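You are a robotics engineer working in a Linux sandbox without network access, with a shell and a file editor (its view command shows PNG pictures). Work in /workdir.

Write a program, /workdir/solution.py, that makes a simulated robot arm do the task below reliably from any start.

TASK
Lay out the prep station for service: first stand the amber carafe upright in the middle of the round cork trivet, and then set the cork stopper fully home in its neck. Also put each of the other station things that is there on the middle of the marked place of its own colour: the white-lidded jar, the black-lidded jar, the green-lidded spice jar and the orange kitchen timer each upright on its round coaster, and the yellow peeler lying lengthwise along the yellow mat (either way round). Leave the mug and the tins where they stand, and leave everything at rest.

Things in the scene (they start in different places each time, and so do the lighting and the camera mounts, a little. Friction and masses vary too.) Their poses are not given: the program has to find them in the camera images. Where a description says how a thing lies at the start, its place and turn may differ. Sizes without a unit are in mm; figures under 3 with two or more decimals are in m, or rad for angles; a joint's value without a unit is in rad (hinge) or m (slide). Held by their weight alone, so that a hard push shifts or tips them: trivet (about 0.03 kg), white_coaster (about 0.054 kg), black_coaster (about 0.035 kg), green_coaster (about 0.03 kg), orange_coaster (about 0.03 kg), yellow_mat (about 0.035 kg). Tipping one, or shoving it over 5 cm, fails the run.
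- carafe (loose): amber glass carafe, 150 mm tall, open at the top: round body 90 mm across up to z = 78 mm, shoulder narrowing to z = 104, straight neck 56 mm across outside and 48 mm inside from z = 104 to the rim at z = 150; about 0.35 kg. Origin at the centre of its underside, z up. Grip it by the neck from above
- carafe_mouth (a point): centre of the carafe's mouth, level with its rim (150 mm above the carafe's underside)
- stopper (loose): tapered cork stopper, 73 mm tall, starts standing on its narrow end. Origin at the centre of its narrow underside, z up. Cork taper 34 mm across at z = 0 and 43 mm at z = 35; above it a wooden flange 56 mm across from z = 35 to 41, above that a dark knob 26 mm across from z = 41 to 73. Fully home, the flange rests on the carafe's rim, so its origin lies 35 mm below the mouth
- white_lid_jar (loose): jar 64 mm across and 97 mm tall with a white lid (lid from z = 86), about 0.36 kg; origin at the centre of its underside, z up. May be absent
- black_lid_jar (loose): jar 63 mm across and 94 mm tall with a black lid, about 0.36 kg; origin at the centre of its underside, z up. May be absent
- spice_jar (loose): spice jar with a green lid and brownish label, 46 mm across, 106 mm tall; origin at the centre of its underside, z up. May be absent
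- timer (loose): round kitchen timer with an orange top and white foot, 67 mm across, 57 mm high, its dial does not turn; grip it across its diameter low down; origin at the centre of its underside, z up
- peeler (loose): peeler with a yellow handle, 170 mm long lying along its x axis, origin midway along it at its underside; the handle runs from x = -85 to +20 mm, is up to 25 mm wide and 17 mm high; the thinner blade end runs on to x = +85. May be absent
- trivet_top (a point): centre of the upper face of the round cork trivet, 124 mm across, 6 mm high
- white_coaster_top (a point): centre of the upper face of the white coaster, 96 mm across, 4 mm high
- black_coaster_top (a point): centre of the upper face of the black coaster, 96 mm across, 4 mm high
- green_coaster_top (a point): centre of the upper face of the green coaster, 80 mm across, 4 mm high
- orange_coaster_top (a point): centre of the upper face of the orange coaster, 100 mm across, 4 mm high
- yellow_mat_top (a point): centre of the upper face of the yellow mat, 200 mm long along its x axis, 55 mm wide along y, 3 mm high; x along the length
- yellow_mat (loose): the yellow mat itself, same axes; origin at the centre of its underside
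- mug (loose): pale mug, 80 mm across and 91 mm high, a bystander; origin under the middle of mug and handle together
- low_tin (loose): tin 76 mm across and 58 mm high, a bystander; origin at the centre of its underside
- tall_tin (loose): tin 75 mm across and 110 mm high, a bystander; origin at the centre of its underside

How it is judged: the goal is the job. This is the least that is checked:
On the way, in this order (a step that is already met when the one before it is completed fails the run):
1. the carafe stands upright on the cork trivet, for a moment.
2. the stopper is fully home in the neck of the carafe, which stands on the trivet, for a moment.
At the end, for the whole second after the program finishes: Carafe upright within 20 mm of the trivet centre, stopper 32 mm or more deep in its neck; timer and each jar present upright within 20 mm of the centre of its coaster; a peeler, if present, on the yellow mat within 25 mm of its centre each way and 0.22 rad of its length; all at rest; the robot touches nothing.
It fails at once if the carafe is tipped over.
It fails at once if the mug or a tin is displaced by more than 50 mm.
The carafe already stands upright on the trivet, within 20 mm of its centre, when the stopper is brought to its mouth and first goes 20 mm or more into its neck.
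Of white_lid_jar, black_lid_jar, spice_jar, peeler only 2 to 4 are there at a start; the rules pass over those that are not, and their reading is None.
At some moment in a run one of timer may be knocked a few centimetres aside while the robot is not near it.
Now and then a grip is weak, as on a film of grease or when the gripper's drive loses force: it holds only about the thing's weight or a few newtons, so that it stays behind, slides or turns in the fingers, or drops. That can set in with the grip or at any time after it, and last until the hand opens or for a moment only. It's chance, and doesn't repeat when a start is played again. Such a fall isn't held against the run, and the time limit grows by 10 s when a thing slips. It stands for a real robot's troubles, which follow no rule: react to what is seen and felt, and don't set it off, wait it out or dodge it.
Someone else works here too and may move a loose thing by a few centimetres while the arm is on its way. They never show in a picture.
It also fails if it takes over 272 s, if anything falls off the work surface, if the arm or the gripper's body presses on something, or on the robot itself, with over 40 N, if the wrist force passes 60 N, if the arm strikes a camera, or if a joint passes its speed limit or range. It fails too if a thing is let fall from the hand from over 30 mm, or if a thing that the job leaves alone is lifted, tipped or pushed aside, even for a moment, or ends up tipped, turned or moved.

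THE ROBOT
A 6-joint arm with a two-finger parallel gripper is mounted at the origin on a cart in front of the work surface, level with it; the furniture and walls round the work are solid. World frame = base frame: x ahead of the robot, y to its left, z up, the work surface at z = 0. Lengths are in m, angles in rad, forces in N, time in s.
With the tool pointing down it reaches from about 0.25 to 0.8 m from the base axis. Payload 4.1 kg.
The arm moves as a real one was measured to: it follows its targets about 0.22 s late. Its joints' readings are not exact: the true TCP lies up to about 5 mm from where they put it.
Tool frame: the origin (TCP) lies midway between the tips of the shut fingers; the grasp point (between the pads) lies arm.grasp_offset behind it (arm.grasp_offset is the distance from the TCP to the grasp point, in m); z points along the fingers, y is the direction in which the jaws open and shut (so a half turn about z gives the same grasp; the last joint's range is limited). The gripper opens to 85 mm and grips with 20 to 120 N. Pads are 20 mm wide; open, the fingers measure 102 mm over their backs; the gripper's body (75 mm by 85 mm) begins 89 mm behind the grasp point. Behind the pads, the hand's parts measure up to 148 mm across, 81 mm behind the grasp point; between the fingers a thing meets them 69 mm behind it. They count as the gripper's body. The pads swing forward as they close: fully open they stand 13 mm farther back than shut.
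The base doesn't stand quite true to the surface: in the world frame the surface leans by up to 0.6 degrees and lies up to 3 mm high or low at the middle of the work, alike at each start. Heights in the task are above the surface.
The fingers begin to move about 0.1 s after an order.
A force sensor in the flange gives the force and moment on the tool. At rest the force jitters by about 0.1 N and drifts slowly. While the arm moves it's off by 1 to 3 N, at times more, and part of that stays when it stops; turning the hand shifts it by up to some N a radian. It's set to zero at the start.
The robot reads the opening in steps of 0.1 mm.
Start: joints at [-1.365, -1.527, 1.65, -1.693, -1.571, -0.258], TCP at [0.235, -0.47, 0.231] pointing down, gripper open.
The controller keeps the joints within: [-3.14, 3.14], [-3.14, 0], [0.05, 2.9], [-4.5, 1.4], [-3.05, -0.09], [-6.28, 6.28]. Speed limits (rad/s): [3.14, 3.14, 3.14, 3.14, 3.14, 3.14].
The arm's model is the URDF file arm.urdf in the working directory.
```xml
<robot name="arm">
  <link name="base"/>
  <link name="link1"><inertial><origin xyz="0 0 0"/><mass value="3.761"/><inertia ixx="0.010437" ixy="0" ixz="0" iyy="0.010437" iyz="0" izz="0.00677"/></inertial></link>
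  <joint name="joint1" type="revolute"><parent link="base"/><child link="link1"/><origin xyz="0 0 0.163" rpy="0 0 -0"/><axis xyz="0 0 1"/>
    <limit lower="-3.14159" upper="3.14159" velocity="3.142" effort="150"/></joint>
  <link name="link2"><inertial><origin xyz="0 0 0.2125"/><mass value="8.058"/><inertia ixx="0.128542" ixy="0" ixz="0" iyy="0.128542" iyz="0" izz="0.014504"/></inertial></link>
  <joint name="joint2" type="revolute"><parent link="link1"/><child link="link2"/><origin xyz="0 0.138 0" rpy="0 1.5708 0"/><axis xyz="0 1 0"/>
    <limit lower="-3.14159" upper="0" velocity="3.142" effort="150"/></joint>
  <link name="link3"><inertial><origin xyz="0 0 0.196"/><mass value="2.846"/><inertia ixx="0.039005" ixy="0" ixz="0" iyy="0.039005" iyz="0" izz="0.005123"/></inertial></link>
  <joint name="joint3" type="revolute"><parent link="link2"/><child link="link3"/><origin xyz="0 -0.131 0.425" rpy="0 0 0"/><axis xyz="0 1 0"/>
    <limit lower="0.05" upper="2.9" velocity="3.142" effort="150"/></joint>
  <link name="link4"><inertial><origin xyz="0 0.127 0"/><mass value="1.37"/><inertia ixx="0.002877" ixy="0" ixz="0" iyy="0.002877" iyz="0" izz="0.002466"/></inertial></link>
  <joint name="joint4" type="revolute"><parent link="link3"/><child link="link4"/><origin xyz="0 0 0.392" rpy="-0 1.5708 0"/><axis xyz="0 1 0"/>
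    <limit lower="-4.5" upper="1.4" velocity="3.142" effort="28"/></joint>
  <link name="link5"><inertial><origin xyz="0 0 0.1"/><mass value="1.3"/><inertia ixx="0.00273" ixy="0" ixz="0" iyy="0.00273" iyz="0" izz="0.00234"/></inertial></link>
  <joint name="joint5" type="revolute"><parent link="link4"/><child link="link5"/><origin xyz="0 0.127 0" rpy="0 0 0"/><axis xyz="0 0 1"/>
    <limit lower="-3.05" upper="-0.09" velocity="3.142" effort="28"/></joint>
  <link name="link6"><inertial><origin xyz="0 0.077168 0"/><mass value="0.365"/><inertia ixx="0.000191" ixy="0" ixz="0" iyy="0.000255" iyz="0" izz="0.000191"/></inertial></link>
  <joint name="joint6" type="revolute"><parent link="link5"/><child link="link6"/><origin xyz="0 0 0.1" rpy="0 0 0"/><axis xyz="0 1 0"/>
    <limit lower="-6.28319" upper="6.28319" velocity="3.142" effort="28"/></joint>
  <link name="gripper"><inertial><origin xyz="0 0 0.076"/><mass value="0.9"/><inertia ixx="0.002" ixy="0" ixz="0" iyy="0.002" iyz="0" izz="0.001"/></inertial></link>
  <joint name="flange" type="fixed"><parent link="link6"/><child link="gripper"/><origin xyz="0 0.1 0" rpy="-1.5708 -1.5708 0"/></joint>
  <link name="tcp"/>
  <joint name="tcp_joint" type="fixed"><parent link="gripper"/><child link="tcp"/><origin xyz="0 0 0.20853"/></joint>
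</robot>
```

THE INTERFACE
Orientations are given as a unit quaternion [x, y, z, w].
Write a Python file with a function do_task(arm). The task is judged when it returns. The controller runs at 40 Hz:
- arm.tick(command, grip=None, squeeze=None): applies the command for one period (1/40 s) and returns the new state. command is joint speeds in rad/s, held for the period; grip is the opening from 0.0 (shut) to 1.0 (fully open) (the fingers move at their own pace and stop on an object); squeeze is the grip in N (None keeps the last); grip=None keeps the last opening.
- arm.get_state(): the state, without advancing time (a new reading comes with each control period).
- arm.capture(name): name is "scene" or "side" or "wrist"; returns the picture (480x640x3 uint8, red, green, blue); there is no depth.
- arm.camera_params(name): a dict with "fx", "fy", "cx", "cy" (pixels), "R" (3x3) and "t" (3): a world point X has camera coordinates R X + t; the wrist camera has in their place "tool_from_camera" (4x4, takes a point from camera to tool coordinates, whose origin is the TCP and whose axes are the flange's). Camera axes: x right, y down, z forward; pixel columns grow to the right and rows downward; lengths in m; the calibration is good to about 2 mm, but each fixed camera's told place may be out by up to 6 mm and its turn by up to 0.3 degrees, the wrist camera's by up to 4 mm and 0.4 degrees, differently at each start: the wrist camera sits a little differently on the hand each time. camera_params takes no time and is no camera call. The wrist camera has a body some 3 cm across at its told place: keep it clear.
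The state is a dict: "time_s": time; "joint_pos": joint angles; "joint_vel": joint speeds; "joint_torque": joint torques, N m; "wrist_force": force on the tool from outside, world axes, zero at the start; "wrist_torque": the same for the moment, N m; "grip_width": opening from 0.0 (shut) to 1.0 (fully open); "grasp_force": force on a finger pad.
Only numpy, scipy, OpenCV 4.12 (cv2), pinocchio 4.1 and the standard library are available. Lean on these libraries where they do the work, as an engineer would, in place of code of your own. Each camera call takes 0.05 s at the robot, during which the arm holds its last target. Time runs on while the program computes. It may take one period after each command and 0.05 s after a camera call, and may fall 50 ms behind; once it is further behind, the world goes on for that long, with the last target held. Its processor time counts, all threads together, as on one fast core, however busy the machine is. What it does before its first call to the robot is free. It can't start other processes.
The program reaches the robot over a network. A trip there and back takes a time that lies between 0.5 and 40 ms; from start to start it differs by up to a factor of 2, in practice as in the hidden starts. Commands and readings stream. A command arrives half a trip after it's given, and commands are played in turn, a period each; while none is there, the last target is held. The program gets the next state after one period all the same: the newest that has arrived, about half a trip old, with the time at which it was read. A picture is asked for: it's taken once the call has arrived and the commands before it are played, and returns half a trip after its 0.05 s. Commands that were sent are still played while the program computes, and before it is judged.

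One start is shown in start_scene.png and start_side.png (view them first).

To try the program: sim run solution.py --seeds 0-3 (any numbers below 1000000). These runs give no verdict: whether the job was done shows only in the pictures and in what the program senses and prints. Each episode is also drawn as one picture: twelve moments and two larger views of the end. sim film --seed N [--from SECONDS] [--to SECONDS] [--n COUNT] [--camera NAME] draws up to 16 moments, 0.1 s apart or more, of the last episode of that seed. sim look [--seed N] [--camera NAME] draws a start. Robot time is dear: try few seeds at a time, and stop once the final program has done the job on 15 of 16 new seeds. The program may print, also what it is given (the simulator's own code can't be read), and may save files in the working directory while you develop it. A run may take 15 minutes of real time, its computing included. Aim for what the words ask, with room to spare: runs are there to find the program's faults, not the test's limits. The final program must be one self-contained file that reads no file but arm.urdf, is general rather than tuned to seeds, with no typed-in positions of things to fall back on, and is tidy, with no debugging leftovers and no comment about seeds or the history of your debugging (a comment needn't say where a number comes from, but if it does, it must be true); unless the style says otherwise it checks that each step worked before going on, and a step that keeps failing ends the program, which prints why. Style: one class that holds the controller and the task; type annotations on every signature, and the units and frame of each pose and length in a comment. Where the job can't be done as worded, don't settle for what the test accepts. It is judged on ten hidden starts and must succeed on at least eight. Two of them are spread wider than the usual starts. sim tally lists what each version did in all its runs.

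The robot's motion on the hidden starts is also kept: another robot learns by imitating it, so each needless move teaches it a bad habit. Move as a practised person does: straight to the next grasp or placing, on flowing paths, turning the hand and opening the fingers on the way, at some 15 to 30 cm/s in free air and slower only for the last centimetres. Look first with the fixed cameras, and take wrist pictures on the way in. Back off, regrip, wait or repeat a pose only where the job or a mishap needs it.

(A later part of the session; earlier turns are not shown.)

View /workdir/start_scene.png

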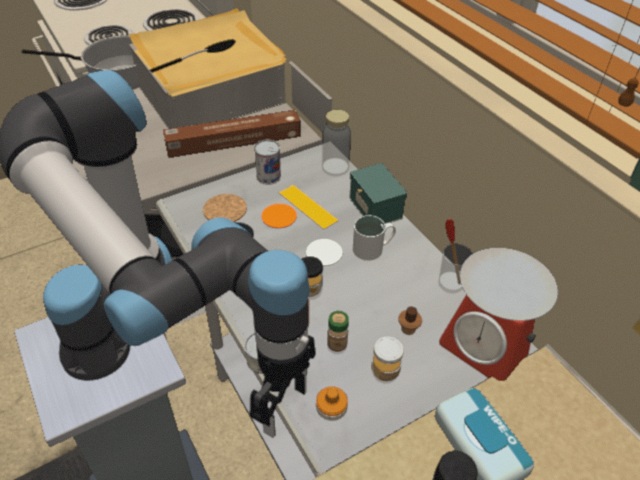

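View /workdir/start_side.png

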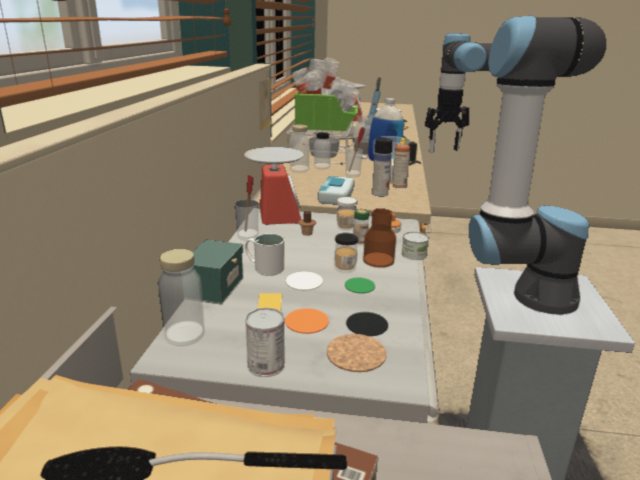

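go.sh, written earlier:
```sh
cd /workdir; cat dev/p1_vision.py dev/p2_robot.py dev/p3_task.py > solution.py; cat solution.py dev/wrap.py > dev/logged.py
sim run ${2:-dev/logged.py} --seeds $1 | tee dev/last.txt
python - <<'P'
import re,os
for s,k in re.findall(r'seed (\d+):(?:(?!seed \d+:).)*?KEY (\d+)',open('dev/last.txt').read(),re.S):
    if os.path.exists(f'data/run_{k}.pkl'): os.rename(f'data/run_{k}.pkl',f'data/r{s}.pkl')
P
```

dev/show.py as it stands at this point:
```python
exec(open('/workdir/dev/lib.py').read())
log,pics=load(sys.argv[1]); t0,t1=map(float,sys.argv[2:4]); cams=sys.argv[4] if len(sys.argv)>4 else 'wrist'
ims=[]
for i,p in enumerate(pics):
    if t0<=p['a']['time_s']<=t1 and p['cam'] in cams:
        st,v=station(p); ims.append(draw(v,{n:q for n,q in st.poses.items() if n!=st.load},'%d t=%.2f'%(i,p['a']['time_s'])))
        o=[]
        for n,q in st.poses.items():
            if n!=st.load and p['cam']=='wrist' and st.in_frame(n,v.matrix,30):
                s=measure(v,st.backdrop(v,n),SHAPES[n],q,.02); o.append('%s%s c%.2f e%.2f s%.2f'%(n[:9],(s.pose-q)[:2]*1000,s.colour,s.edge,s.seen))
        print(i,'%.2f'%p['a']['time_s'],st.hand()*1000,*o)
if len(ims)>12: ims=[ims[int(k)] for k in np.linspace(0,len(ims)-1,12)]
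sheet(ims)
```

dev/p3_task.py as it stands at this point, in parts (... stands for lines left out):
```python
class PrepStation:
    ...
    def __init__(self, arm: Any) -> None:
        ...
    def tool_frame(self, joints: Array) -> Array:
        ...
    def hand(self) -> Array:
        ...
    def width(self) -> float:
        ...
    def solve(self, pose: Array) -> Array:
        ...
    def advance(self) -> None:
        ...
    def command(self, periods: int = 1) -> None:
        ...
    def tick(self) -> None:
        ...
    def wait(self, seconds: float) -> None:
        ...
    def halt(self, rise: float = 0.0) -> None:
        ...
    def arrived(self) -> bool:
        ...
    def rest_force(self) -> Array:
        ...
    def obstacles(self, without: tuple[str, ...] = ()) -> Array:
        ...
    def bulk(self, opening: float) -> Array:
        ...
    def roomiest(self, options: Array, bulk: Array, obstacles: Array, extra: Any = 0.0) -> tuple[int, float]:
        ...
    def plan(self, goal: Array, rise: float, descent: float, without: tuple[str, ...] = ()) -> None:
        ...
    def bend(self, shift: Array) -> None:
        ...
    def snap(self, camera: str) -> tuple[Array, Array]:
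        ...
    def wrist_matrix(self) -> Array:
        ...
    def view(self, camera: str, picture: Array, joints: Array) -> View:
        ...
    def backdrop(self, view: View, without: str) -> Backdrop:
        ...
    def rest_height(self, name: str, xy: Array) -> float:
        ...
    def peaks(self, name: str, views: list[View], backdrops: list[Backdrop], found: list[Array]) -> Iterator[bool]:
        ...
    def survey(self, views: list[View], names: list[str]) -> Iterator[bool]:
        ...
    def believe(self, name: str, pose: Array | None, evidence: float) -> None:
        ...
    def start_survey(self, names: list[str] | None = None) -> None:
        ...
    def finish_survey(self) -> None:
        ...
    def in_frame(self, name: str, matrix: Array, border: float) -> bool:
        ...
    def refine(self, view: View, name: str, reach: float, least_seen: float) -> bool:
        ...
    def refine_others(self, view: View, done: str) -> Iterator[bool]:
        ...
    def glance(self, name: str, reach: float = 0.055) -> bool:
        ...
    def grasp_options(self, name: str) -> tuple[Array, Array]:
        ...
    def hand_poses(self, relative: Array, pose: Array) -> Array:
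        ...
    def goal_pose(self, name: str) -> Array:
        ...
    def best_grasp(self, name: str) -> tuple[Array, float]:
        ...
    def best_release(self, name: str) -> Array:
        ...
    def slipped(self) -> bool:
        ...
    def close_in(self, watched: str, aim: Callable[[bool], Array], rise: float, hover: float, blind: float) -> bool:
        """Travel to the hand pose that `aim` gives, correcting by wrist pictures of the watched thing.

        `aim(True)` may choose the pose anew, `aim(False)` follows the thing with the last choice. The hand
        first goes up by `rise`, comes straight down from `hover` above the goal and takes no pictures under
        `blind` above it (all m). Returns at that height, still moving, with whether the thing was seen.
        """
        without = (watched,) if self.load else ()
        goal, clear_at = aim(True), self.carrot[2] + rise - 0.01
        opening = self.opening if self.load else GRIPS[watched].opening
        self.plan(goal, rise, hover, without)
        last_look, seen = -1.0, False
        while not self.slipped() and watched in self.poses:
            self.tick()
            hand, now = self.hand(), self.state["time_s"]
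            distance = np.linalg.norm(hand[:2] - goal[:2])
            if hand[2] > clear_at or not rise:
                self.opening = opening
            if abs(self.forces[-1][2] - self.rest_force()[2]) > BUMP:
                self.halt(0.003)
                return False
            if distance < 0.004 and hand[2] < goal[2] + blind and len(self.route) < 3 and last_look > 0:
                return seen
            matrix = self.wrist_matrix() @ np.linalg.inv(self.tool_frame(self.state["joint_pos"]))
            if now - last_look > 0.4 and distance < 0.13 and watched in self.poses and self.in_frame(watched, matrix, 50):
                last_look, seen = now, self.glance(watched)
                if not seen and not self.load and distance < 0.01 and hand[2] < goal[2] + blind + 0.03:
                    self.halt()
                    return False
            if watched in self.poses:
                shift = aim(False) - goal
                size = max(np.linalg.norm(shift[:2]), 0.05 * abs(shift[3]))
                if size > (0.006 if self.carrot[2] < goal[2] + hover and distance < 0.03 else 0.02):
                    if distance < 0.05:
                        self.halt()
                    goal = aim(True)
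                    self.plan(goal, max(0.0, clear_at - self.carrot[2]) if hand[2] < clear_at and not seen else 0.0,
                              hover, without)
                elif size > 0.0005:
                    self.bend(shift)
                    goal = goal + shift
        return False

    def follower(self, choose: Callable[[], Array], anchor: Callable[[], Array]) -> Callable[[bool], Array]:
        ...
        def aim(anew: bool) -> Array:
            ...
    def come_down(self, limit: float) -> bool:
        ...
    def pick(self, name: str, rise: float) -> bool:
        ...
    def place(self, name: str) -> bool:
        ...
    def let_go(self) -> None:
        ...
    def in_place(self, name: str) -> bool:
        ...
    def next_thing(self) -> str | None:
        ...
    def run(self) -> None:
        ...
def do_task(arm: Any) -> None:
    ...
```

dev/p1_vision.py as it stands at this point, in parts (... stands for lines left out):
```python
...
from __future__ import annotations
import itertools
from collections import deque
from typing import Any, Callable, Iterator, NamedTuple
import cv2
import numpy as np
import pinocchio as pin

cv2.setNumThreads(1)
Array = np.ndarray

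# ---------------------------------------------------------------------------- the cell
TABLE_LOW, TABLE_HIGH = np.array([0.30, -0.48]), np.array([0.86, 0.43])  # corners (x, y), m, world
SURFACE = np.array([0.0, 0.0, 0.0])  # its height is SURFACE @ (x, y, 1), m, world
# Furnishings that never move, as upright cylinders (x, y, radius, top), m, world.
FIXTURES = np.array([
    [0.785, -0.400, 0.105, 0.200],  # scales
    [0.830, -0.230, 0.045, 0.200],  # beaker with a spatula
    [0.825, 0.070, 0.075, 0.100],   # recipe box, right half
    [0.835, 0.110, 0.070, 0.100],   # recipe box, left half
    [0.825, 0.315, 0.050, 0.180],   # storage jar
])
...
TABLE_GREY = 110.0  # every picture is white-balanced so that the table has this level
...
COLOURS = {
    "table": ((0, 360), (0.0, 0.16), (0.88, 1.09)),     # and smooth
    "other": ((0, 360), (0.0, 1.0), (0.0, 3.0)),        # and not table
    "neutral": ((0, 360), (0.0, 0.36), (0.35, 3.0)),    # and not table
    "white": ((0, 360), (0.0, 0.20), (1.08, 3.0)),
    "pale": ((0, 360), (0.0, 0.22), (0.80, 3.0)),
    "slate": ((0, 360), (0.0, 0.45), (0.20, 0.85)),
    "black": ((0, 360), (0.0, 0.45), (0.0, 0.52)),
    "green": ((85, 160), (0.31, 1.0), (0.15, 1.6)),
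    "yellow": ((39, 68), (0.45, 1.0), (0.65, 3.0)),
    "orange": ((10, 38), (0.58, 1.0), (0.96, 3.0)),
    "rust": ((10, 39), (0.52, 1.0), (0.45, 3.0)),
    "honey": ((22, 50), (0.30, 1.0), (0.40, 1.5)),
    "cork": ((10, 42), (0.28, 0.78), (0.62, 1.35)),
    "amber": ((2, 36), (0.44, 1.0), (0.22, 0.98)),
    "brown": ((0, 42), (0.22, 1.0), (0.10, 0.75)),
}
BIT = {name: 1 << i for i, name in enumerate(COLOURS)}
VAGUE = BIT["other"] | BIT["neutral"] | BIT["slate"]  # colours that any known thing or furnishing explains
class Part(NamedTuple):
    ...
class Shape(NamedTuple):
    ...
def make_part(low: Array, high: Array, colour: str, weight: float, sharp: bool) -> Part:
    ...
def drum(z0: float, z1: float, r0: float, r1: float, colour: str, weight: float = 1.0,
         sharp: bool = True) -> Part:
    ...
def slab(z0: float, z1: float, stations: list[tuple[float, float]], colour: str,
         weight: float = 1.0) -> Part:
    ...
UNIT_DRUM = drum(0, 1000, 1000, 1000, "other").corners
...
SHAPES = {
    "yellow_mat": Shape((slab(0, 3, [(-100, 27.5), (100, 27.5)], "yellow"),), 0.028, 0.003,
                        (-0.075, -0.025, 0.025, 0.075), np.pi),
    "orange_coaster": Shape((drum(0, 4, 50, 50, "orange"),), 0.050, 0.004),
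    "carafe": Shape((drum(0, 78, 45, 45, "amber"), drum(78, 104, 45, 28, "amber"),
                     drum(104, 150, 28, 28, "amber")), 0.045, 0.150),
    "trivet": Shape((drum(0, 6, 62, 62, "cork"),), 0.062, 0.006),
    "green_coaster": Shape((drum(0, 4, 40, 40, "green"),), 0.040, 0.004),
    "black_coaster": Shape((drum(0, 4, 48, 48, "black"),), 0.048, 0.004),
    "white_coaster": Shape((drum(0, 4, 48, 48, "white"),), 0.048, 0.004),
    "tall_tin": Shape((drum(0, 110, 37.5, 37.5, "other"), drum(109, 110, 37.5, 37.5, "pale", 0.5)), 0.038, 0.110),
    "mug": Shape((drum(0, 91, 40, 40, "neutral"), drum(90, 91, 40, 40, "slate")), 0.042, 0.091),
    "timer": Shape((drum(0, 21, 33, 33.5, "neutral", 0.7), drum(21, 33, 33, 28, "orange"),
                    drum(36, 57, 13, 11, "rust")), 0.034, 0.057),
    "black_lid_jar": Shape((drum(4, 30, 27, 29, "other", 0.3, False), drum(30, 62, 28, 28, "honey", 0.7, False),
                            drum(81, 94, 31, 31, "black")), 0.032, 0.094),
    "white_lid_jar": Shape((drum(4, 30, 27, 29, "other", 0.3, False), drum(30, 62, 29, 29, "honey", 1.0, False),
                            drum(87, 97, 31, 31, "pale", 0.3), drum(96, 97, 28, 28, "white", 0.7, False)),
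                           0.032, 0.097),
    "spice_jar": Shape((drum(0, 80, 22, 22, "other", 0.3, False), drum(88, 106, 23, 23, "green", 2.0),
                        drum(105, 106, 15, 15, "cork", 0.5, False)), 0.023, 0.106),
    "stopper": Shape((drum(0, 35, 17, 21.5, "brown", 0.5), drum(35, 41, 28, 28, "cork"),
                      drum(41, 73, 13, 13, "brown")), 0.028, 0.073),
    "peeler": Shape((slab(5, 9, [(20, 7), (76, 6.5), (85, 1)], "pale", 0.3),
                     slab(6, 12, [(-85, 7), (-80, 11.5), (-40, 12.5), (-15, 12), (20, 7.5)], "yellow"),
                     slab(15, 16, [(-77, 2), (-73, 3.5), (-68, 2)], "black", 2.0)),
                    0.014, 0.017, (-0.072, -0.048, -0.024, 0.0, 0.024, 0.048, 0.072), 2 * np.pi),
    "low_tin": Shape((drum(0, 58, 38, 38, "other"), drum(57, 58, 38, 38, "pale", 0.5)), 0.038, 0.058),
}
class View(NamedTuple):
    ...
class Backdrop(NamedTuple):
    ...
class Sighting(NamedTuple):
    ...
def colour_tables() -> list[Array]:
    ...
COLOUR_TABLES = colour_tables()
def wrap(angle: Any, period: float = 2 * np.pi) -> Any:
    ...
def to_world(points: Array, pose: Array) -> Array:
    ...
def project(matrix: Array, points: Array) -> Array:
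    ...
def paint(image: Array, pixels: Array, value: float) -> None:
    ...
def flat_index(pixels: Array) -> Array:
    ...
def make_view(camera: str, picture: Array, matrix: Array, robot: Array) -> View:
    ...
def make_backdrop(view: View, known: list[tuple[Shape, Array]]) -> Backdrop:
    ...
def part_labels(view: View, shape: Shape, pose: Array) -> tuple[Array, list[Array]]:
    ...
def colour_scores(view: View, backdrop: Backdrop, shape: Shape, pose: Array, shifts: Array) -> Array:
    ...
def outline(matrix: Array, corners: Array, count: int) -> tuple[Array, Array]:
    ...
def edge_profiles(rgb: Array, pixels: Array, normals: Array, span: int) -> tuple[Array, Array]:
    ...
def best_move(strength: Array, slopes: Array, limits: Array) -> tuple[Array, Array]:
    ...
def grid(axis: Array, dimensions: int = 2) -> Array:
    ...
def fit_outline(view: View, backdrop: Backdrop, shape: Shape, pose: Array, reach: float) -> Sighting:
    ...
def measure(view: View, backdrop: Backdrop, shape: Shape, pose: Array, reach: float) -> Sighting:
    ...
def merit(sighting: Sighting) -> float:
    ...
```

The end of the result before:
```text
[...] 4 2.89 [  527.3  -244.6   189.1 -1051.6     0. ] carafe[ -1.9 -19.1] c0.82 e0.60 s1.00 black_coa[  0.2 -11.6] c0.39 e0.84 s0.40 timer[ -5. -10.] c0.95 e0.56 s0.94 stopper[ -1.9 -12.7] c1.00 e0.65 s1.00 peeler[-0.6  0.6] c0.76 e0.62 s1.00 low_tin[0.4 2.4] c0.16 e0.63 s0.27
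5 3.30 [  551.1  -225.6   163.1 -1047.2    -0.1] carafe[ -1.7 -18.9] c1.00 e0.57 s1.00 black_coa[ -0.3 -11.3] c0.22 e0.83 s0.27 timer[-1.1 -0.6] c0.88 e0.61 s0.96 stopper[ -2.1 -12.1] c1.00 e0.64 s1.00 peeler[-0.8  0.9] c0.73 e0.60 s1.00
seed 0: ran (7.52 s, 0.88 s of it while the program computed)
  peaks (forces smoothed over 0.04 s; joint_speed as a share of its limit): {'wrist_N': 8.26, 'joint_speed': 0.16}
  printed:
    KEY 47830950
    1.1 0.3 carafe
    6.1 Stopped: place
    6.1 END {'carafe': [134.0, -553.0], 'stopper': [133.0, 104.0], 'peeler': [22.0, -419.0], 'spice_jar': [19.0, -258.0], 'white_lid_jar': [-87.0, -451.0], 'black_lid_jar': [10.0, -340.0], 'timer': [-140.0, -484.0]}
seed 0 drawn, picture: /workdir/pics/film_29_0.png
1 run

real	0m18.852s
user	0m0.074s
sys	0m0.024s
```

```bash
cd /workdir; cat > dev/tr.py <<'E'
exec(open('/workdir/dev/lib.py').read())
log,pics=load(sys.argv[1]); t0,t1=map(float,sys.argv[2:4]); k=int(sys.argv[4]) if len(sys.argv)>4 else 1
st,_=station(pics[0])
for s,c,g,car,ld in [l for l in log if t0<=l[0]['time_s']<=t1][::k]:
    st.state=s; print('%.3f'%s['time_s'],st.hand()[:4]*1000,(car[:3]*1000),'F',s['wrist_force'],'M',s['wrist_torque']*10,'w %.1f g %.1f'%(s['grip_width']*85,s['grasp_force']),ld)
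E
python dev/tr.py 0 2.5 6.2 2;  python dev/show.py 0 1 9 wristscene
```

View /workdir/pics/w.png

```text
2.508 [  434.3  -317.2   213.6 -1069.4] [ 511.9 -255.8  193.7] F [-1.3 -0.7 -0.6] M [-0.1  0.4 -0.1] w 84.9 g 0.0 None
2.558 [  444.4  -309.4   211.4 -1067.5] [ 519.3 -250.1  191.5] F [-0.5  0.   0.5] M [0.  0.2 0. ] w 84.9 g 0.0 None
2.608 [  454.4  -301.6   209.1 -1065.6] [ 529.7 -242.2  188.5] F [-0.6 -0.3 -0.3] M [-0.1  0.2  0.1] w 84.9 g 0.0 None
2.708 [  474.4  -286.2   204.2 -1061.7] [ 539.1 -234.9  185.6] F [ 0.1  1.1 -1. ] M [ 0.7 -0.8  0.1] w 84.9 g 0.0 None
2.758 [  483.5  -279.    201.7 -1059.9] [ 544.5 -240.5  184.5] F [ 0.3  1.1 -0.9] M [ 0.   0.1 -0.1] w 84.9 g 0.0 None
2.808 [  492.5  -272.1   199.3 -1058.3] [ 549.2 -245.4  182. ] F [-0.2  0.  -0.4] M [0.1 0.1 0.1] w 84.9 g 0.0 None
2.858 [  501.1  -265.4   196.9 -1056.6] [ 549.4 -245.5  177.5] F [-0.5 -0.1  0.2] M [0.3 0.1 0. ] w 84.9 g 0.0 None
2.908 [  509.3  -259.2   194.6 -1055. ] [ 549.4 -245.5  173. ] F [ 0.1 -0.2 -0.3] M [ 0.4 -0.3  0.1] w 84.9 g 0.0 None
2.958 [  516.9  -253.9   192.4 -1053.5] [ 549.4 -245.5  168.5] F [-0.5  0.6  0.4] M [ 0.7 -0.1 -0.2] w 84.9 g 0.0 None
3.008 [  523.9  -249.6   190.2 -1052.1] [ 549.4 -245.5  164. ] F [-1.2 -0.2  0.1] M [ 0.8 -0.2  0. ] w 84.9 g 0.0 None
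3.117 [  536.4  -244.7   185.1 -1049.5] [ 549.4 -245.5  155. ] F [ 0.3  0.5 -0.4] M [ 0.5 -0.6  0. ] w 84.9 g 0.0 None
3.167 [  540.5  -244.    182.5 -1048.7] [ 549.7 -245.2  150.6] F [-0.5  0.5 -0.3] M [ 0.6 -0.4 -0. ] w 84.9 g 0.0 None
3.217 [  543.8  -244.    179.7 -1048. ] [ 550.2 -244.4  146.2] F [-0.3 -0.1  0.8] M [ 0.3 -0.5  0.1] w 84.9 g 0.0 None
3.267 [  546.   -244.4   176.3 -1047.7] [ 550.7 -243.9  141.8] F [-0.   0.2  0.8] M [ 0.  -0.1  0.1] w 84.9 g 0.0 None
3.317 [  547.5  -244.9   172.5 -1047.5] [ 550.7 -243.9  137.3] F [-0.  -0.6  0.2] M [-0.  -0.2  0.1] w 84.9 g 0.0 None
3.367 [  548.4  -245.2   168.5 -1047.3] [ 550.7 -243.9  132.8] F [-0.6 -0.7  0.3] M [-0.4 -0.1 -0.1] w 84.9 g 0.0 None
3.417 [  549.   -245.3   164.2 -1047.3] [ 550.7 -243.9  128.3] F [-1.  -0.   0.4] M [-0.2  0.1  0.2] w 84.9 g 0.0 None
3.517 [  549.7  -245.1   155.3 -1047.3] [ 550.7 -243.9  119.3] F [-0.3  0.5 -0.4] M [ 0.1  0.2 -0. ] w 84.9 g 0.0 None
3.567 [  549.9  -244.9   150.9 -1047.2] [ 550.5 -243.9  114.8] F [-0.6 -0.5  0.1] M [-0.2  0.2  0. ] w 84.9 g 0.0 None
3.617 [  550.2  -244.7   146.6 -1047.2] [ 550.  -244.1  110.3] F [-0.7 -0.2 -0.5] M [-0.3  0.1 -0.2] w 84.9 g 0.0 None
3.667 [  550.4  -244.5   142.2 -1047.2] [ 549.7 -244.2  107. ] F [-0.7  0.1  0. ] M [-0.   0.1  0.1] w 84.9 g 0.0 None
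3.717 [  550.5  -244.3   137.7 -1047.2] [ 549.7 -244.2  107. ] F [-0.7  0.  -0. ] M [0.  0.1 0.1] w 84.9 g 0.0 None
3.767 [  550.6  -244.1   133.2 -1047.2] [ 549.7 -244.2  107. ] F [-0.4 -0.1  0.4] M [-0.   0.1  0. ] w 84.9 g 0.0 None
3.817 [  550.6  -244.1   128.7 -1047.2] [ 549.7 -244.2  107. ] F [0.4 0.1 0.1] M [-0.1 -0.   0. ] w 84.9 g 0.0 None
3.867 [  550.6  -244.1   124.4 -1047.2] [ 549.7 -244.2  107. ] F [-0.3  0.2 -0.2] M [-0.   0.2 -0. ] w 84.9 g 0.0 None
3.917 [  550.4  -244.1   120.3 -1047.2] [ 549.7 -244.2  107. ] F [-0.3  0.4 -0.7] M [0.2 0.1 0.1] w 84.9 g 0.0 None
3.967 [  550.3  -244.1   116.7 -1047.2] [ 549.7 -244.2  107. ] F [-0.7  0.2 -0.4] M [-0.1  0.3 -0. ] w 84.9 g 0.0 None
4.017 [  550.1  -244.1   113.6 -1047.2] [ 549.7 -244.2  107. ] F [-0.8  0.8  0. ] M [0.1 0.1 0. ] w 84.9 g 0.0 None
4.067 [  550.   -244.1   111.2 -1047.2] [ 549.7 -244.2  107. ] F [-0.5  0.3  0.4] M [0.1 0.3 0.1] w 84.9 g 0.0 None
4.117 [  549.9  -244.1   109.5 -1047.2] [ 549.7 -244.2  107. ] F [-0.2 -0.2 -0.1] M [0.1 0.  0. ] w 84.9 g 0.0 None
4.167 [  549.8  -244.1   108.4 -1047.2] [ 549.7 -244.2  107. ] F [-0.6  0.  -0.1] M [0.  0.2 0.1] w 84.9 g 0.0 None
4.217 [  549.7  -244.1   107.7 -1047.2] [ 549.7 -244.2  107. ] F [-0.1  0.3  0.2] M [-0.  -0.1  0.1] w 84.9 g 0.0 None
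4.267 [  549.7  -244.2   107.4 -1047.2] [ 549.7 -244.2  107. ] F [-0.2  0.1  0.1] M [ 0.2 -0.1  0.1] w 84.9 g 0.0 None
4.317 [  549.7  -244.2   107.2 -1047.2] [ 549.7 -244.2  107. ] F [-0.2  0.4 -0.2] M [-0.1  0.  -0. ] w 79.0 g 0.0 None
4.367 [  549.7  -244.2   107.1 -1047.2] [ 549.7 -244.2  107. ] F [-0.3  0.2 -0.3] M [-0.1  0.1  0. ] w 71.7 g 0.0 None
4.417 [  549.7  -244.2   107.1 -1047.2] [ 549.7 -244.2  107. ] F [-0.3  0.3 -0.2] M [ 0. -0.  0.] w 64.2 g 0.0 None
4.467 [  549.7  -244.2   107.1 -1047.2] [ 549.7 -244.2  107. ] F [-2.   0.4  3. ] M [-3.2  8.2  0. ] w 56.7 g 2.0 None
4.517 [  550.   -244.4   107.5 -1047.2] [ 549.7 -244.2  107. ] F [ 0.2 -0.1  4.3] M [-0.4 -0.3  0.2] w 54.4 g 39.1 None
4.567 [  550.   -244.4   107.5 -1047.2] [ 549.7 -244.2  107. ] F [ 0.2 -0.1  5.2] M [-0.8 -0.   0.1] w 54.4 g 39.0 None
4.617 [  550.   -244.4   107.5 -1047.2] [ 549.7 -244.2  116. ] F [ 0.  -0.2  5. ] M [-0.9 -0.   0. ] w 54.4 g 39.0 carafe
4.667 [  550.   -244.4   107.5 -1047.2] [ 549.7 -244.2  125. ] F [ 0.1 -0.2  4.9] M [-1.  -0.1  0.1] w 54.4 g 39.0 carafe
4.717 [  549.9  -244.4   107.6 -1047.2] [ 550.1 -241.3  132.3] F [ 0.5 -0.4  3.7] M [-1.9 -1.2  0.1] w 54.4 g 39.0 carafe
4.767 [  549.8  -244.3   107.6 -1047.2] [ 552.  -228.6  133.6] F [-0.1 -0.4 -0.4] M [-1.1 -0.8  0.1] w 54.4 g 38.6 carafe
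4.817 [  549.6  -244.1   107.9 -1047.2] [ 553.7 -215.7  135. ] F [-0.5  0.1 -4.3] M [ 0.   0.3 -0. ] w 54.4 g 38.3 carafe
4.867 [  549.4  -243.8   109.  -1047.1] [ 549.6 -244.1  110.9] F [-0.6 -0.2 -4.2] M [-0.2  0.5  0.1] w 54.4 g 38.3 carafe
4.917 [  549.6  -243.8   110.4 -1047. ] [ 549.6 -244.1  110.9] F [-0.1  0.4 -2.9] M [ 0.2 -0.1 -0. ] w 54.4 g 38.3 carafe
4.967 [  549.6  -243.8   110.8 -1047. ] [ 549.6 -244.1  110.9] F [-0.5  0.3 -3.5] M [0.2 0.1 0.1] w 54.4 g 38.3 carafe
5.017 [  549.5  -243.9   110.9 -1047.1] [ 549.6 -244.1  110.9] F [-0.6  0.1 -3.8] M [-0.   0.3  0.1] w 54.4 g 38.3 carafe
5.067 [  549.5  -243.9   110.8 -1047.1] [ 549.6 -244.1  110.9] F [-0.5  0.1 -4. ] M [0.1 0.3 0.1] w 54.4 g 38.3 carafe
5.117 [  549.4  -243.9   110.7 -1047.2] [ 549.6 -244.1  110.9] F [-0.6  0.2 -3.8] M [-0.1  0.2  0.1] w 54.4 g 38.3 carafe
5.167 [  549.4  -243.9   110.7 -1047.2] [ 549.6 -244.1  110.9] F [-0.7 -0.2 -3.9] M [0.  0.3 0.1] w 54.4 g 38.3 carafe
5.217 [  549.4  -243.9   110.6 -1047.2] [ 549.6 -244.1  110.9] F [-0.6  0.  -3.6] M [-0.   0.2  0.1] w 54.4 g 38.3 carafe
5.267 [  549.4  -243.9   110.6 -1047.2] [ 549.6 -244.1  110.9] F [-0.5  0.  -3.7] M [-0.   0.1  0.2] w 54.4 g 38.3 carafe
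5.317 [  549.4  -243.9   110.5 -1047.2] [ 549.6 -244.1  110.9] F [-0.7  0.1 -3.8] M [-0.1  0.4 -0.1] w 54.4 g 38.3 carafe
5.367 [  549.4  -243.9   110.5 -1047.2] [ 549.6 -244.1  110.9] F [-0.4  0.1 -3.7] M [-0.1  0.3  0.1] w 54.4 g 38.3 carafe
5.417 [  549.4  -243.9   110.5 -1047.2] [ 549.6 -244.1  110.9] F [-0.6  0.2 -3.9] M [-0.   0.1  0.1] w 54.4 g 38.3 carafe
5.467 [  549.4  -243.9   110.5 -1047.2] [ 549.6 -244.1  110.9] F [-0.6  0.2 -3.7] M [-0.1  0.3  0.1] w 54.4 g 38.3 carafe
5.517 [  549.4  -243.9   110.5 -1047.2] [ 549.6 -244.1  110.9] F [-0.7  0.  -3.7] M [0.  0.3 0.1] w 54.4 g 38.3 carafe
5.567 [  549.4  -243.9   110.5 -1047.2] [ 549.6 -244.1  110.9] F [-0.6  0.  -3.8] M [-0.   0.3  0. ] w 54.4 g 38.3 carafe
5.617 [  549.4  -243.9   110.5 -1047.2] [ 549.6 -244.1  110.9] F [-0.6  0.2 -3.6] M [-0.   0.1  0.1] w 54.4 g 38.3 carafe
5.667 [  549.4  -243.9   110.5 -1047.2] [ 549.6 -244.1  110.9] F [-0.6  0.1 -3.6] M [-0.   0.2  0.1] w 54.4 g 38.3 carafe
5.717 [  549.4  -243.9   110.5 -1047.2] [ 549.6 -244.1  110.9] F [-0.6  0.3 -3.9] M [-0.   0.2  0.1] w 54.4 g 38.3 carafe
5.767 [  549.4  -243.9   110.5 -1047.2] [ 549.6 -244.1  110.9] F [-0.6  0.1 -3.9] M [-0.   0.1 -0.1] w 54.4 g 38.3 carafe
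5.817 [  549.4  -243.9   110.5 -1047.2] [ 549.6 -244.1  110.9] F [-0.4  0.3 -3.7] M [ 0.1  0.2 -0. ] w 54.4 g 38.3 carafe
5.917 [  549.4  -243.9   110.5 -1047.2] [ 549.6 -244.1  110.9] F [-0.4  0.2 -3.8] M [-0.1  0.3  0.1] w 54.4 g 38.3 carafe
6.017 [  549.4  -243.9   110.5 -1047.2] [ 549.6 -244.1  110.9] F [-0.6  0.3 -3.8] M [0.  0.2 0.1] w 54.4 g 38.3 carafe
6.125 [  549.4  -243.9   110.5 -1047.2] [ 549.6 -244.1  110.9] F [-0.6  0.1 -3.7] M [-0.   0.2 -0. ] w 54.4 g 38.3 carafe
3 2.61 [  454.4  -301.6   209.1 -1065.6    -0.1] carafe[ -1.8 -20. ] c0.98 e0.55 s1.00 black_coa[  0.8 -11.8] c0.56 e0.83 s0.60 timer[ -5. -10.] c0.89 e0.55 s1.00 white_lid[-3.4 -7.3] c0.90 e0.50 s1.00 peeler[ -5. -10.] c0.71 e0.66 s0.76 low_tin[ -2.4 -20. ] c0.76 e0.59 s0.81
4 3.03 [  527.1  -247.9   189.1 -1051.4     0. ] carafe[0.4 1.6] c0.82 e0.59 s1.00 black_coa[  0.5 -11.1] c0.33 e0.84 s0.38 timer[0. 0.] c0.81 e0.57 s0.94 stopper[ -1.7 -12.4] c1.00 e0.64 s1.00 peeler[-0.8  1. ] c0.81 e0.61 s1.00 low_tin[-5.8 -1.1] c0.13 e0.40 s0.24
5 3.44 [  549.2  -245.3   162.  -1047.3    -0. ] carafe[-1.  -0.3] c1.00 e0.53 s1.00 black_coa[  0.5 -10.3] c0.11 e0.83 s0.17 timer[0. 0.] c0.75 e0.60 s0.77 stopper[-0.8  0.8] c1.00 e0.62 s1.00 peeler[-0.2  1.5] c0.75 e0.60 s1.00
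6 5.84 [  549.4  -243.9   110.5 -1047.2     1.3] timer[ 0.8 -0.8] c0.91 e0.57 s0.97 stopper[-0.5  0.2] c1.00 e0.59 s0.92 peeler[-0.6  0.9] c0.80 e0.61 s1.00
7 5.94 [  549.4  -243.9   110.5 -1047.2     1.3]
9 6.12 [  549.4  -243.9   110.5 -1047.2     1.3]
```

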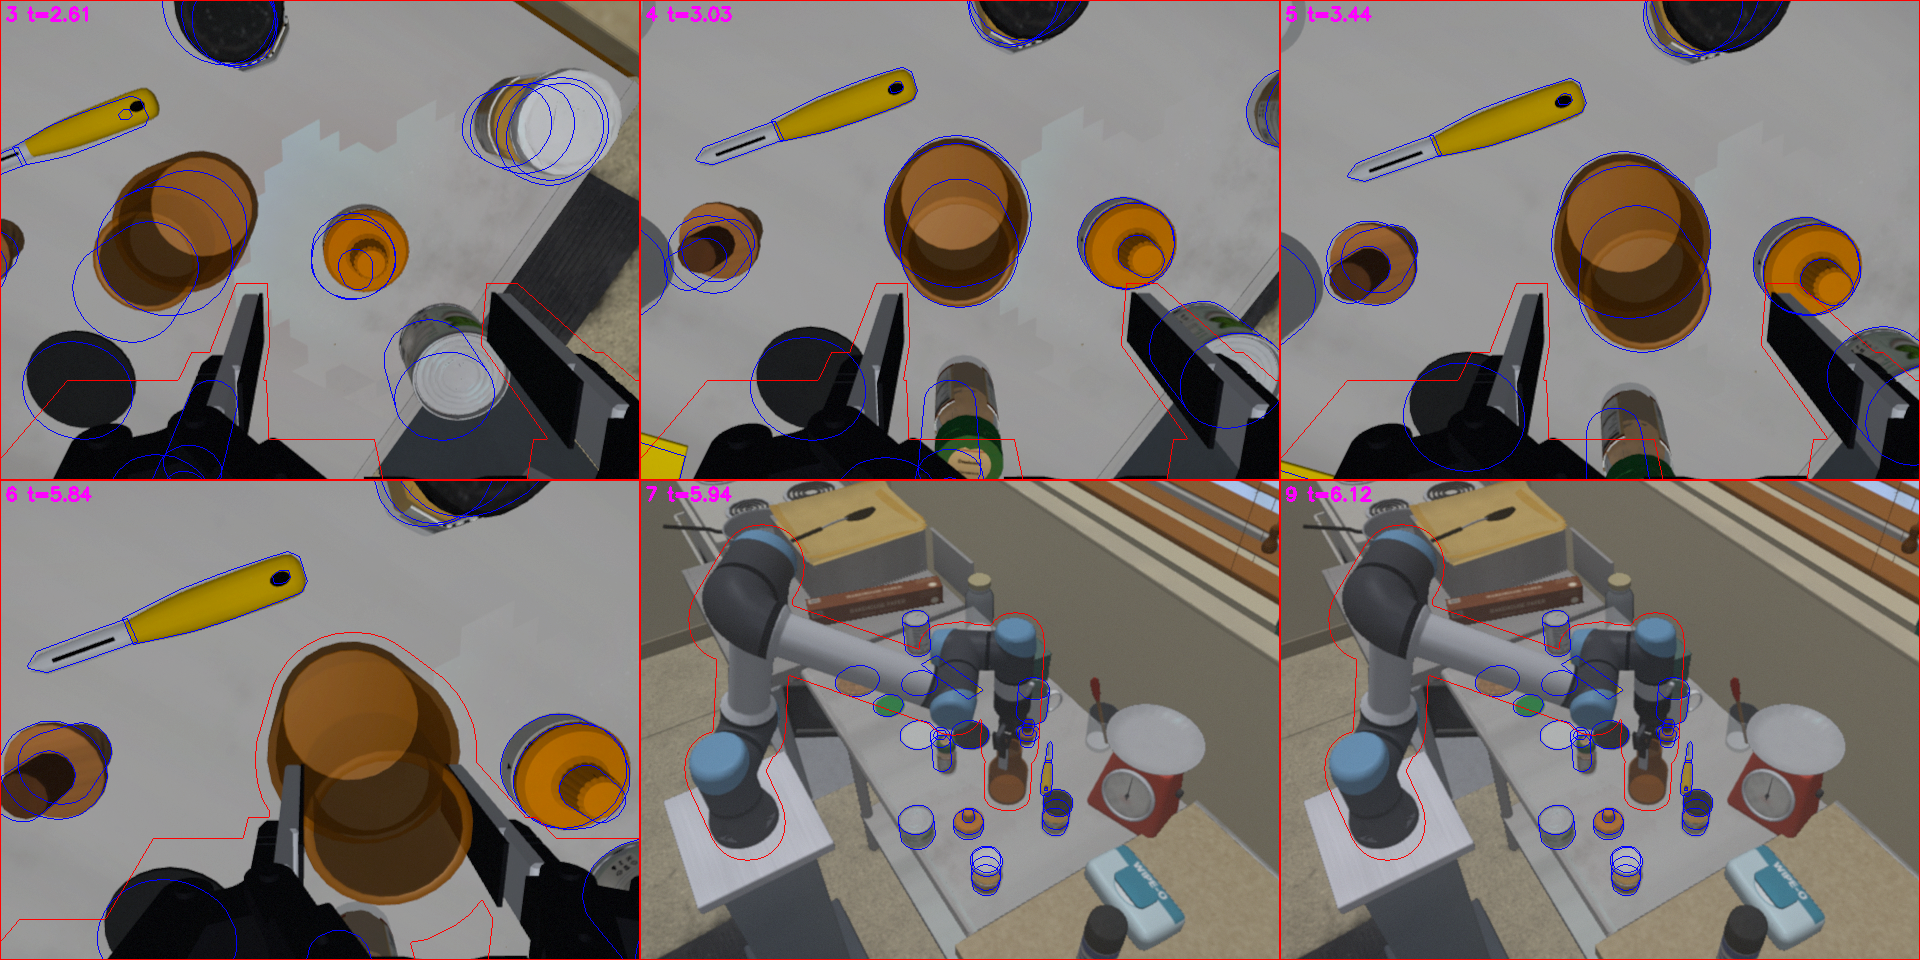

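```bash
cd /workdir; sed -i 's/if abs(self.forces\[-1\]\[2\] - self.rest_force()\[2\]) > BUMP/if self.forces[-1][2] - self.rest_force()[2] > BUMP/' dev/p3_task.py
cat dev/p1_vision.py dev/p2_robot.py dev/p3_task.py dev/wrap.py > dev/touch.py; cat >> dev/touch.py <<'E'
def _run(self):
    self.mount = mount_error(self.arm.capture("wrist"), self.wrist_matrix(), self.width())
    self.start_survey()
    for _ in self.survey_job: pass
    self.opening=0.; rise=0
    for want in ((.42,-.36),(.66,-.25),(.66,.25),(.40,.3)):
        c=grid(np.arange(-.1,.11,.01))+want; c=c[(c[:,0]>.35)&(c[:,1]>-.43)&(c[:,1]<.38)]
        cyl=np.vstack([columns(SHAPES[n],p) for n,p in self.poses.items()]+[FIXTURES])
        room=(np.linalg.norm(c[:,None]-cyl[:,:2],axis=2)-cyl[:,2]-np.where(cyl[:,3]>.03,.05,0)).min(1)
        xy=c[np.argmax(np.minimum(room,.035)-.05*np.linalg.norm(c-want,axis=1))]
        g=np.r_[xy,.012,np.arctan2(xy[1],xy[0]),0]
        self.plan(g,rise,.2); k=0
        while self.route:
            self.tick(); k+=1
            if k%16==0 and self.hand()[2]>.06: self.snap('wrist')
        self.route.append((g-(0,0,.025,0,0),CREEP)); self.wait(.4); t=self.come_down(2.); z=self.hand(); self.wait(.4); print(t,z*1000,self.hand()*1000,self.forces[-1]); rise=.2
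PrepStation.run=_run
E
bash dev/go.sh 1-3 dev/touch.py
```

```text
seed 1: ran (27.95 s, 0.92 s of it while the program computed)
  peaks (forces smoothed over 0.04 s; joint_speed as a share of its limit): {'wrist_N': 40.71, 'joint_speed': 0.25}
  printed:
    KEY 50285064
    6.1 True [ 360.  -370.1   -2.2 -799.1   -0.1] [ 360.  -370.    -2.1 -799.1   -0.2] [0.5 1.3 0.6]
    12.6 True [ 630.  -280.    -0.5 -418.2   -0. ] [ 630.  -280.    -0.3 -418.2   -0.1] [1.7 2.4 0.4]
    19.7 True [740.1 220.    2.  289.   -0.2] [740.1 220.    2.2 289.   -0.2] [1.4 5.  0.4]
    26.5 True [360.1 300.    0.2 694.7  -0.2] [360.1 300.    0.4 694.8  -0.3] [0.5 6.5 0.1]
    26.5 END {'carafe': [18.0, -515.0], 'stopper': [215.0, 137.0], 'white_lid_jar': [67.0, -398.0], 'black_lid_jar': [-180.0, -441.0], 'timer': [-70.0, -285.0]}
seed 2: ran (27.59 s, 0.84 s of it while the program computed)
  peaks (forces smoothed over 0.04 s; joint_speed as a share of its limit): {'wrist_N': 40.72, 'joint_speed': 0.24}; upsets: ['carafe was moved 19 mm at 3.7 s']
  printed:
    KEY 49266018
    6.7 True [ 520.  -300.    -1.1 -523.3   -0. ] [ 520.  -300.    -1.  -523.3   -0.1] [0.2 0.4 0.1]
    12.8 True [ 670.  -150.     0.1 -220.3   -0.1] [ 670.  -150.     0.3 -220.2   -0.1] [0.  1.  0.2]
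    19.4 True [730.1 220.    1.9 292.7  -0.4] [730.1 220.    2.1 292.7  -0.5] [-0.6  2.   0.1]
    26.2 True [360.1 300.    0.2 694.7  -0.2] [360.1 300.    0.4 694.7  -0.3] [-0.9  1.8  0.3]
    26.2 END {'carafe': [-22.0, -375.0], 'stopper': [59.0, 171.0], 'spice_jar': [-19.0, -476.0], 'white_lid_jar': [180.0, -349.0], 'black_lid_jar': [-165.0, -352.0], 'timer': [242.0, -442.0]}
seed 3: ran (27.54 s, 0.97 s of it while the program computed)
  peaks (forces smoothed over 0.04 s; joint_speed as a share of its limit): {'wrist_N': 32.39, 'joint_speed': 0.17}; upsets: ['carafe was moved 25 mm at 2.5 s']
  printed:
    KEY 49113607
    6.3 True [ 440.  -420.    -1.9 -762.2   -0.1] [ 440.  -420.1   -1.7 -762.1   -0.2] [-0.3  0.2 -0.2]
    12.8 True [ 680.  -250.    -0.1 -352.3   -0.1] [ 680.  -250.     0.  -352.3   -0.2] [-0.9  0.1 -0. ]
    20.1 True [560.  290.    1.3 477.8  -0.1] [560.  290.    1.5 477.8  -0.1] [-1.9 -0.1 -0. ]
    26.1 True [380.  300.    0.4 668.3  -0. ] [380.1 300.    0.6 668.3  -0.2] [-2.  -0.5 -0.1]
    26.1 END {'carafe': [47.0, -408.0], 'stopper': [109.0, -101.0], 'peeler': [34.0, -329.0], 'spice_jar': [-88.0, -368.0], 'white_lid_jar': [-167.0, -619.0], 'black_lid_jar': [201.0, -358.0], 'timer': [-140.0, -454.0]}
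seed 1 drawn, picture: /workdir/pics/film_32_1.png
seed 2 drawn, picture: /workdir/pics/film_32_2.png
seed 3 drawn, picture: /workdir/pics/film_32_3.png
3 run
```

```bash
cd /workdir; python dev/tr.py 1 19.0 19.7; python - <<'E'
import numpy as np
P=np.array([[360,-370,-2.1],[630,-280,-.3],[740,220,2.2],[360,300,.4],[520,-300,-1],[670,-150,.3],[730,220,2.1],[360,300,.4],[440,-420,-1.7],[680,-250,0],[560,290,1.5],[380,300,.6]])/1000
A=np.c_[P[:,:2],np.ones(12)];c=np.linalg.lstsq(A,P[:,2])[0];print(c,(A@c-P[:,2])*1000)
E
cat > dev/bundle.py <<'E'
exec(open('/workdir/dev/lib.py').read())
from scipy.optimize import least_squares
SURFACE[:]=[.005,.0038,-.0025]
obs=[];keys={}
for sd in sys.argv[1:]:
    log,pics=load(sd)
    for p in pics[3:]:
        if p['cam']!='wrist': continue
        st,v=station(p)
        for n,q in st.poses.items():
            if ('coaster' in n or n=='trivet') and n!='white_coaster' and st.in_frame(n,v.matrix,50):
                q=q.copy(); q[2]=surface(q); s=measure(v,st.backdrop(v,n),SHAPES[n],q,.025)
                if s.seen<.9 or s.edge<.6 or s.colour<.7: continue
                pts,nr=outline(v.matrix,to_world(SHAPES[n].parts[0].corners,s.pose),36); px=project(v.matrix,pts)
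                line=(px[:,None]+nr[:,None]*np.arange(-6,6.1,.25)[:,None]).astype('f4'); strip=cv2.remap(p['im'],line,None,cv2.INTER_LINEAR).astype(float)
                d=np.linalg.norm(strip-strip[:,-1:],axis=2); inn=d[:,:6].mean(1); k=np.array([np.nonzero(r>.5*i)[0][-1] for r,i in zip(d,inn)])
                e=line[np.arange(36),k]+nr*.125
                keys.setdefault((sd,n),(len(keys),s.pose[:2]))
                obs.append((keys[sd,n][0],pts-s.pose[:3],e,nr,st.tool_frame(p['a']['joint_pos']).copy(),p['par'],p['mount']))
print(len(obs),len(keys))
def res(x,free):
    g=np.zeros(9); g[free]=x[:len(free)]; xy=x[len(free):].reshape(-1,2); out=[]
    for k,off,e,nr,T,par,m in obs:
        C=par['tool_from_camera'].copy(); C[:3,3]+=m+[g[4],g[5],g[1]]; Ci=np.linalg.inv(T@C)
        X=off*[1+g[6],1+g[6],1]+[*xy[k],surface(xy[k])+g[3]]; c=X@Ci[:3,:3].T+Ci[:3,3]; u=c[:,:2]/c[:,2:]; u=u*(1+g[2]*(u**2).sum(1,keepdims=True))
        out.append(((u*par['fx']*(1+g[0])+[par['cx']+g[7]*1000,par['cy']+g[8]*1000]-e)*nr).sum(1))
    return np.concatenate(out)
names=np.array('f camz k1 surf mx my rad cx cy'.split())
for free in([],[0],[1],[2],[0,2],[1,2],[0,1,2],[0,1,2,6],[0,1,2,7,8]):
    r=least_squares(res,np.r_[np.zeros(len(free)),np.concatenate([v[1] for v in keys.values()])],args=(free,),loss='soft_l1',x_scale=1e-3); print(names[free],r.x[:len(free)]*1000,np.sqrt(np.mean(r.fun**2)))
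E
python dev/bundle.py 1 2 3
```

```text
19.017 [740.  220.    5.2 289. ] [740.  220.    0.3] F [1.4 5.  0.2] M [ 0.2 -0.2  0.7] w 0.0 g 0.0 None
19.042 [740.  220.    4.9 289. ] [740. 220.   0.] F [1.3 4.9 0.1] M [-0.  -0.3  0.9] w 0.0 g 0.0 None
19.067 [740.  220.    4.6 289. ] [740.  220.   -0.3] F [1.3 4.9 0.2] M [ 0.1 -0.   0.8] w 0.0 g 0.0 None
19.092 [740.  220.    4.3 289. ] [740.  220.   -0.6] F [1.4 4.9 0.2] M [ 0.2 -0.1  0.7] w 0.0 g 0.0 None
19.117 [740. 220.   4. 289.] [740.  220.   -0.9] F [1.2 5.  0. ] M [ 0.2 -0.1  0.9] w 0.0 g 0.0 None
19.142 [740.  220.    3.7 289. ] [740.  220.   -1.2] F [1.4 4.8 0.3] M [ 0.1 -0.3  1. ] w 0.0 g 0.0 None
19.167 [740.  220.    3.4 289. ] [740.  220.   -1.5] F [1.1 4.8 0.4] M [ 0.1 -0.3  0.9] w 0.0 g 0.0 None
19.192 [740.  220.    3.1 289. ] [740.  220.   -1.8] F [1.3 5.1 0.3] M [ 0.2 -0.1  0.8] w 0.0 g 0.0 None
19.217 [740.  220.    2.8 289. ] [740.  220.   -2.1] F [1.4 5.  0.4] M [ 0.3 -0.2  0.9] w 0.0 g 0.0 None
19.242 [740.  220.    2.5 289. ] [740.  220.   -2.4] F [1.6 5.3 0.4] M [ 0.2 -0.2  0.8] w 0.0 g 0.0 None
19.267 [740.  220.    2.2 289. ] [740.  220.   -2.7] F [1.5 5.  0.2] M [ 0.2 -0.2  1. ] w 0.0 g 0.0 None
19.292 [740.1 220.    2.  289. ] [740. 220.  -3.] F [1.7 5.2 2.5] M [-0.4  1.   0.9] w 0.0 g 0.5 None
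19.317 [740.1 220.    2.  289. ] [740.1 220.    2.3] F [-2.8  4.1 10.6] M [-2.6 13.1  0.9] w 0.0 g 5.4 None
19.342 [740.2 220.    1.9 289. ] [740.1 220.    2.3] F [-5.6  3.8 15.9] M [-4.7 21.6  1. ] w 0.0 g 8.3 None
19.367 [740.2 220.    1.9 289. ] [740.1 220.    2.3] F [-5.6  3.5 14.4] M [-4.6 21.6  0.9] w 0.0 g 7.3 None
19.392 [740.2 220.    2.  289. ] [740.1 220.    2.3] F [-4.   3.9 10.4] M [-3.9 17.2  0.9] w 0.0 g 5.2 None
19.417 [740.2 220.    2.  289. ] [740.1 220.    2.3] F [-2.9  4.2  7.8] M [-2.9 13.2  1. ] w 0.0 g 3.8 None
19.442 [740.2 220.    2.1 289. ] [740.1 220.    2.3] F [-1.8  4.5  5.9] M [-2.3 10.2  0.9] w 0.0 g 2.9 None
19.467 [740.1 220.    2.1 289. ] [740.1 220.    2.3] F [-1.1  4.5  4.8] M [-1.7  7.6  0.9] w 0.0 g 2.3 None
19.492 [740.1 220.    2.1 289. ] [740.1 220.    2.3] F [-0.2  4.7  3.6] M [-1.3  5.7  0.8] w 0.0 g 1.7 None
19.517 [740.1 220.    2.1 289. ] [740.1 220.    2.3] F [0.3 4.7 2.6] M [-0.8  3.7  0.8] w 0.0 g 1.2 None
19.542 [740.1 220.    2.1 289. ] [740.1 220.    2.3] F [0.7 4.7 1.7] M [-0.6  2.2  0.9] w -0.0 g 0.8 None
19.567 [740.1 220.    2.1 289. ] [740.1 220.    2.3] F [1.2 5.  1.1] M [-0.2  0.8  0.9] w -0.0 g 0.4 None
19.592 [740.1 220.    2.1 288.9] [740.1 220.    2.3] F [1.6 5.  0.5] M [ 0.  -0.4  0.9] w -0.0 g 0.2 None
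19.617 [740.1 220.    2.2 289. ] [740.1 220.    2.3] F [1.5 5.2 0.2] M [ 0.1 -0.4  0.9] w 0.0 g 0.0 None
19.642 [740.1 220.    2.2 289. ] [740.1 220.    2.3] F [1.5 4.9 0.3] M [ 0.  -0.3  0.8] w 0.0 g 0.0 None
19.667 [740.1 220.    2.2 289. ] [740.1 220.    2.3] F [1.4 5.2 0.2] M [ 0.1 -0.2  0.8] w 0.0 g 0.0 None
19.692 [740.1 220.    2.2 289. ] [740.1 220.    2.3] F [1.4 5.  0.4] M [ 0.1 -0.   0.9] w 0.0 g 0.0 None
[ 0.00524226  0.00375672 -0.00256515] [ 0.03207701 -0.01440762 -0.05939779  0.04908098  0.03380927  0.08365671
 -0.01182039  0.04908098 -0.13637826  0.06040708 -0.04003413 -0.04607381]
32 10
[] [] 1.9425483888165598
['f'] [-4.6] 1.924409183942182
['camz'] [-1.5] 1.9350018378880973
['k1'] [-17.9] 1.915110383886553
['f' 'k1'] [ -2.1 -11.1] 1.9186582857337886
['camz' 'k1'] [ -0.3 -14.8] 1.9188595808313573
['f' 'camz' 'k1'] [ -7.8   2.1 -13.2] 1.9023837450855767
['f' 'camz' 'k1' 'rad'] [ -4.3   1.8  -1.9 -14.2] 1.7607323086726705
['f' 'camz' 'k1' 'cx' 'cy'] [ 25.7 -14.4  -8.1 -11.    9.4] 0.8644580819191758
```

```bash
cd /workdir; python - <<'E'
s=open('dev/p1_vision.py').read()
s=s.replace("SURFACE = np.array([0.0, 0.0, 0.0])  # its height is SURFACE @ (x, y, 1), m, world","SURFACE = np.array([0.0052, 0.0038, -0.0026])  # its height is SURFACE @ (x, y, 1), m, world; found by touch")
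open('dev/p1_vision.py','w').write(s)
s=open('dev/bundle.py').read()
s=s.replace("SURFACE[:]=[.005,.0038,-.0025]\n","")
s=s.replace("st.tool_frame(p['a']['joint_pos']).copy(),p['par'],p['mount']))","(st.tool_frame(p['a']['joint_pos']).copy(),st.tool_frame(p['b']['joint_pos']).copy(),p['b']['time_s']-p['a']['time_s']),p['par'],p['mount'],sys.argv[1:].index(sd)))")
s=s[:s.index('def res')]+'''
S=len(sys.argv)-1
def res(x,free):
    g=np.zeros(9+4*S); g[free]=x[:len(free)]; xy=x[len(free):].reshape(-1,2); out=[]
    for k,off,e,nr,(Ta,Tb,dt),par,m,sd in obs:
        T=Tb+(Ta-Tb)*(.05-g[7]-g[9+3*S+sd])/dt
        C=par['tool_from_camera'].copy(); C[:3,3]+=m+[g[4],g[5],g[1]]
        Rr=np.eye(4); Rr[:3,:3]=pin.exp3(g[9+3*sd:12+3*sd]); Rr[:3,3]=(np.eye(3)-Rr[:3,:3])@[0,0,-.03]
        Ci=np.linalg.inv(T@Rr@C)
        X=off*[1+g[6],1+g[6],1]+[*xy[k],surface(xy[k])+g[3]]; c=X@Ci[:3,:3].T+Ci[:3,3]; u=c[:,:2]/c[:,2:]; u=u*(1+g[2]*(u**2).sum(1,keepdims=True))
        out.append(((u*par['fx']*(1+g[0])+[par['cx'],par['cy']]-e)*nr).sum(1))
    return np.concatenate(out)
names=np.array('f camz k1 surf mx my rad dt -'.split()+['r']*3*S+['t']*S)
R=list(range(9,9+3*S)); TT=list(range(9+3*S,9+4*S))
for free in([],[7],TT,TT+R,[0,1,2,6]+TT,[0,1,2,6]+TT+R,[0,1,2,4,5,6]+TT+R):
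    r=least_squares(res,np.r_[np.zeros(len(free)),np.concatenate([v[1] for v in keys.values()])],args=(free,),loss='soft_l1',x_scale=1e-3); print(names[free],r.x[:len(free)]*1000,np.sqrt(np.mean(r.fun**2)))
'''
open('dev/bundle.py','w').write(s)
E
python dev/bundle.py 1 2 3
```

```text
32 10
[] [] 2.081022099018806
['dt'] [-10.1] 1.8684912889825593
['t' 't' 't'] [ -3.8 -34.8  -7. ] 1.5738786484083511
['t' 't' 't' 'r' 'r' 'r' 'r' 'r' 'r' 'r' 'r' 'r'] [ -0.2 -15.8  -2.2  -1.2   1.2 -13.3   2.3  -2.2 -14.4  -3.   -1.3 -14.2] 0.937493978980092
['f' 'camz' 'k1' 'rad' 't' 't' 't'] [  1.   -0.7   2.3 -12.7  -1.9 -34.8  -5.8] 1.3783276723324656
['f' 'camz' 'k1' 'rad' 't' 't' 't' 'r' 'r' 'r' 'r' 'r' 'r' 'r' 'r' 'r'] [  4.9  -2.2   2.9 -12.5   1.3 -13.    0.    0.5   4.8 -14.1   8.8  -0.3 -17.3  -1.5   3.  -15.3] 0.41383537975059986
['f' 'camz' 'k1' 'mx' 'my' 'rad' 't' 't' 't' 'r' 'r' 'r' 'r' 'r' 'r' 'r' 'r' 'r'] [  2.7  -2.2   0.9   2.9   1.7 -10.    0.9 -12.2   0.4  -0.1   4.3 -10.3   9.5  -1.9 -13.9  -1.6   2.8 -11.4] 0.3944736009887542
```

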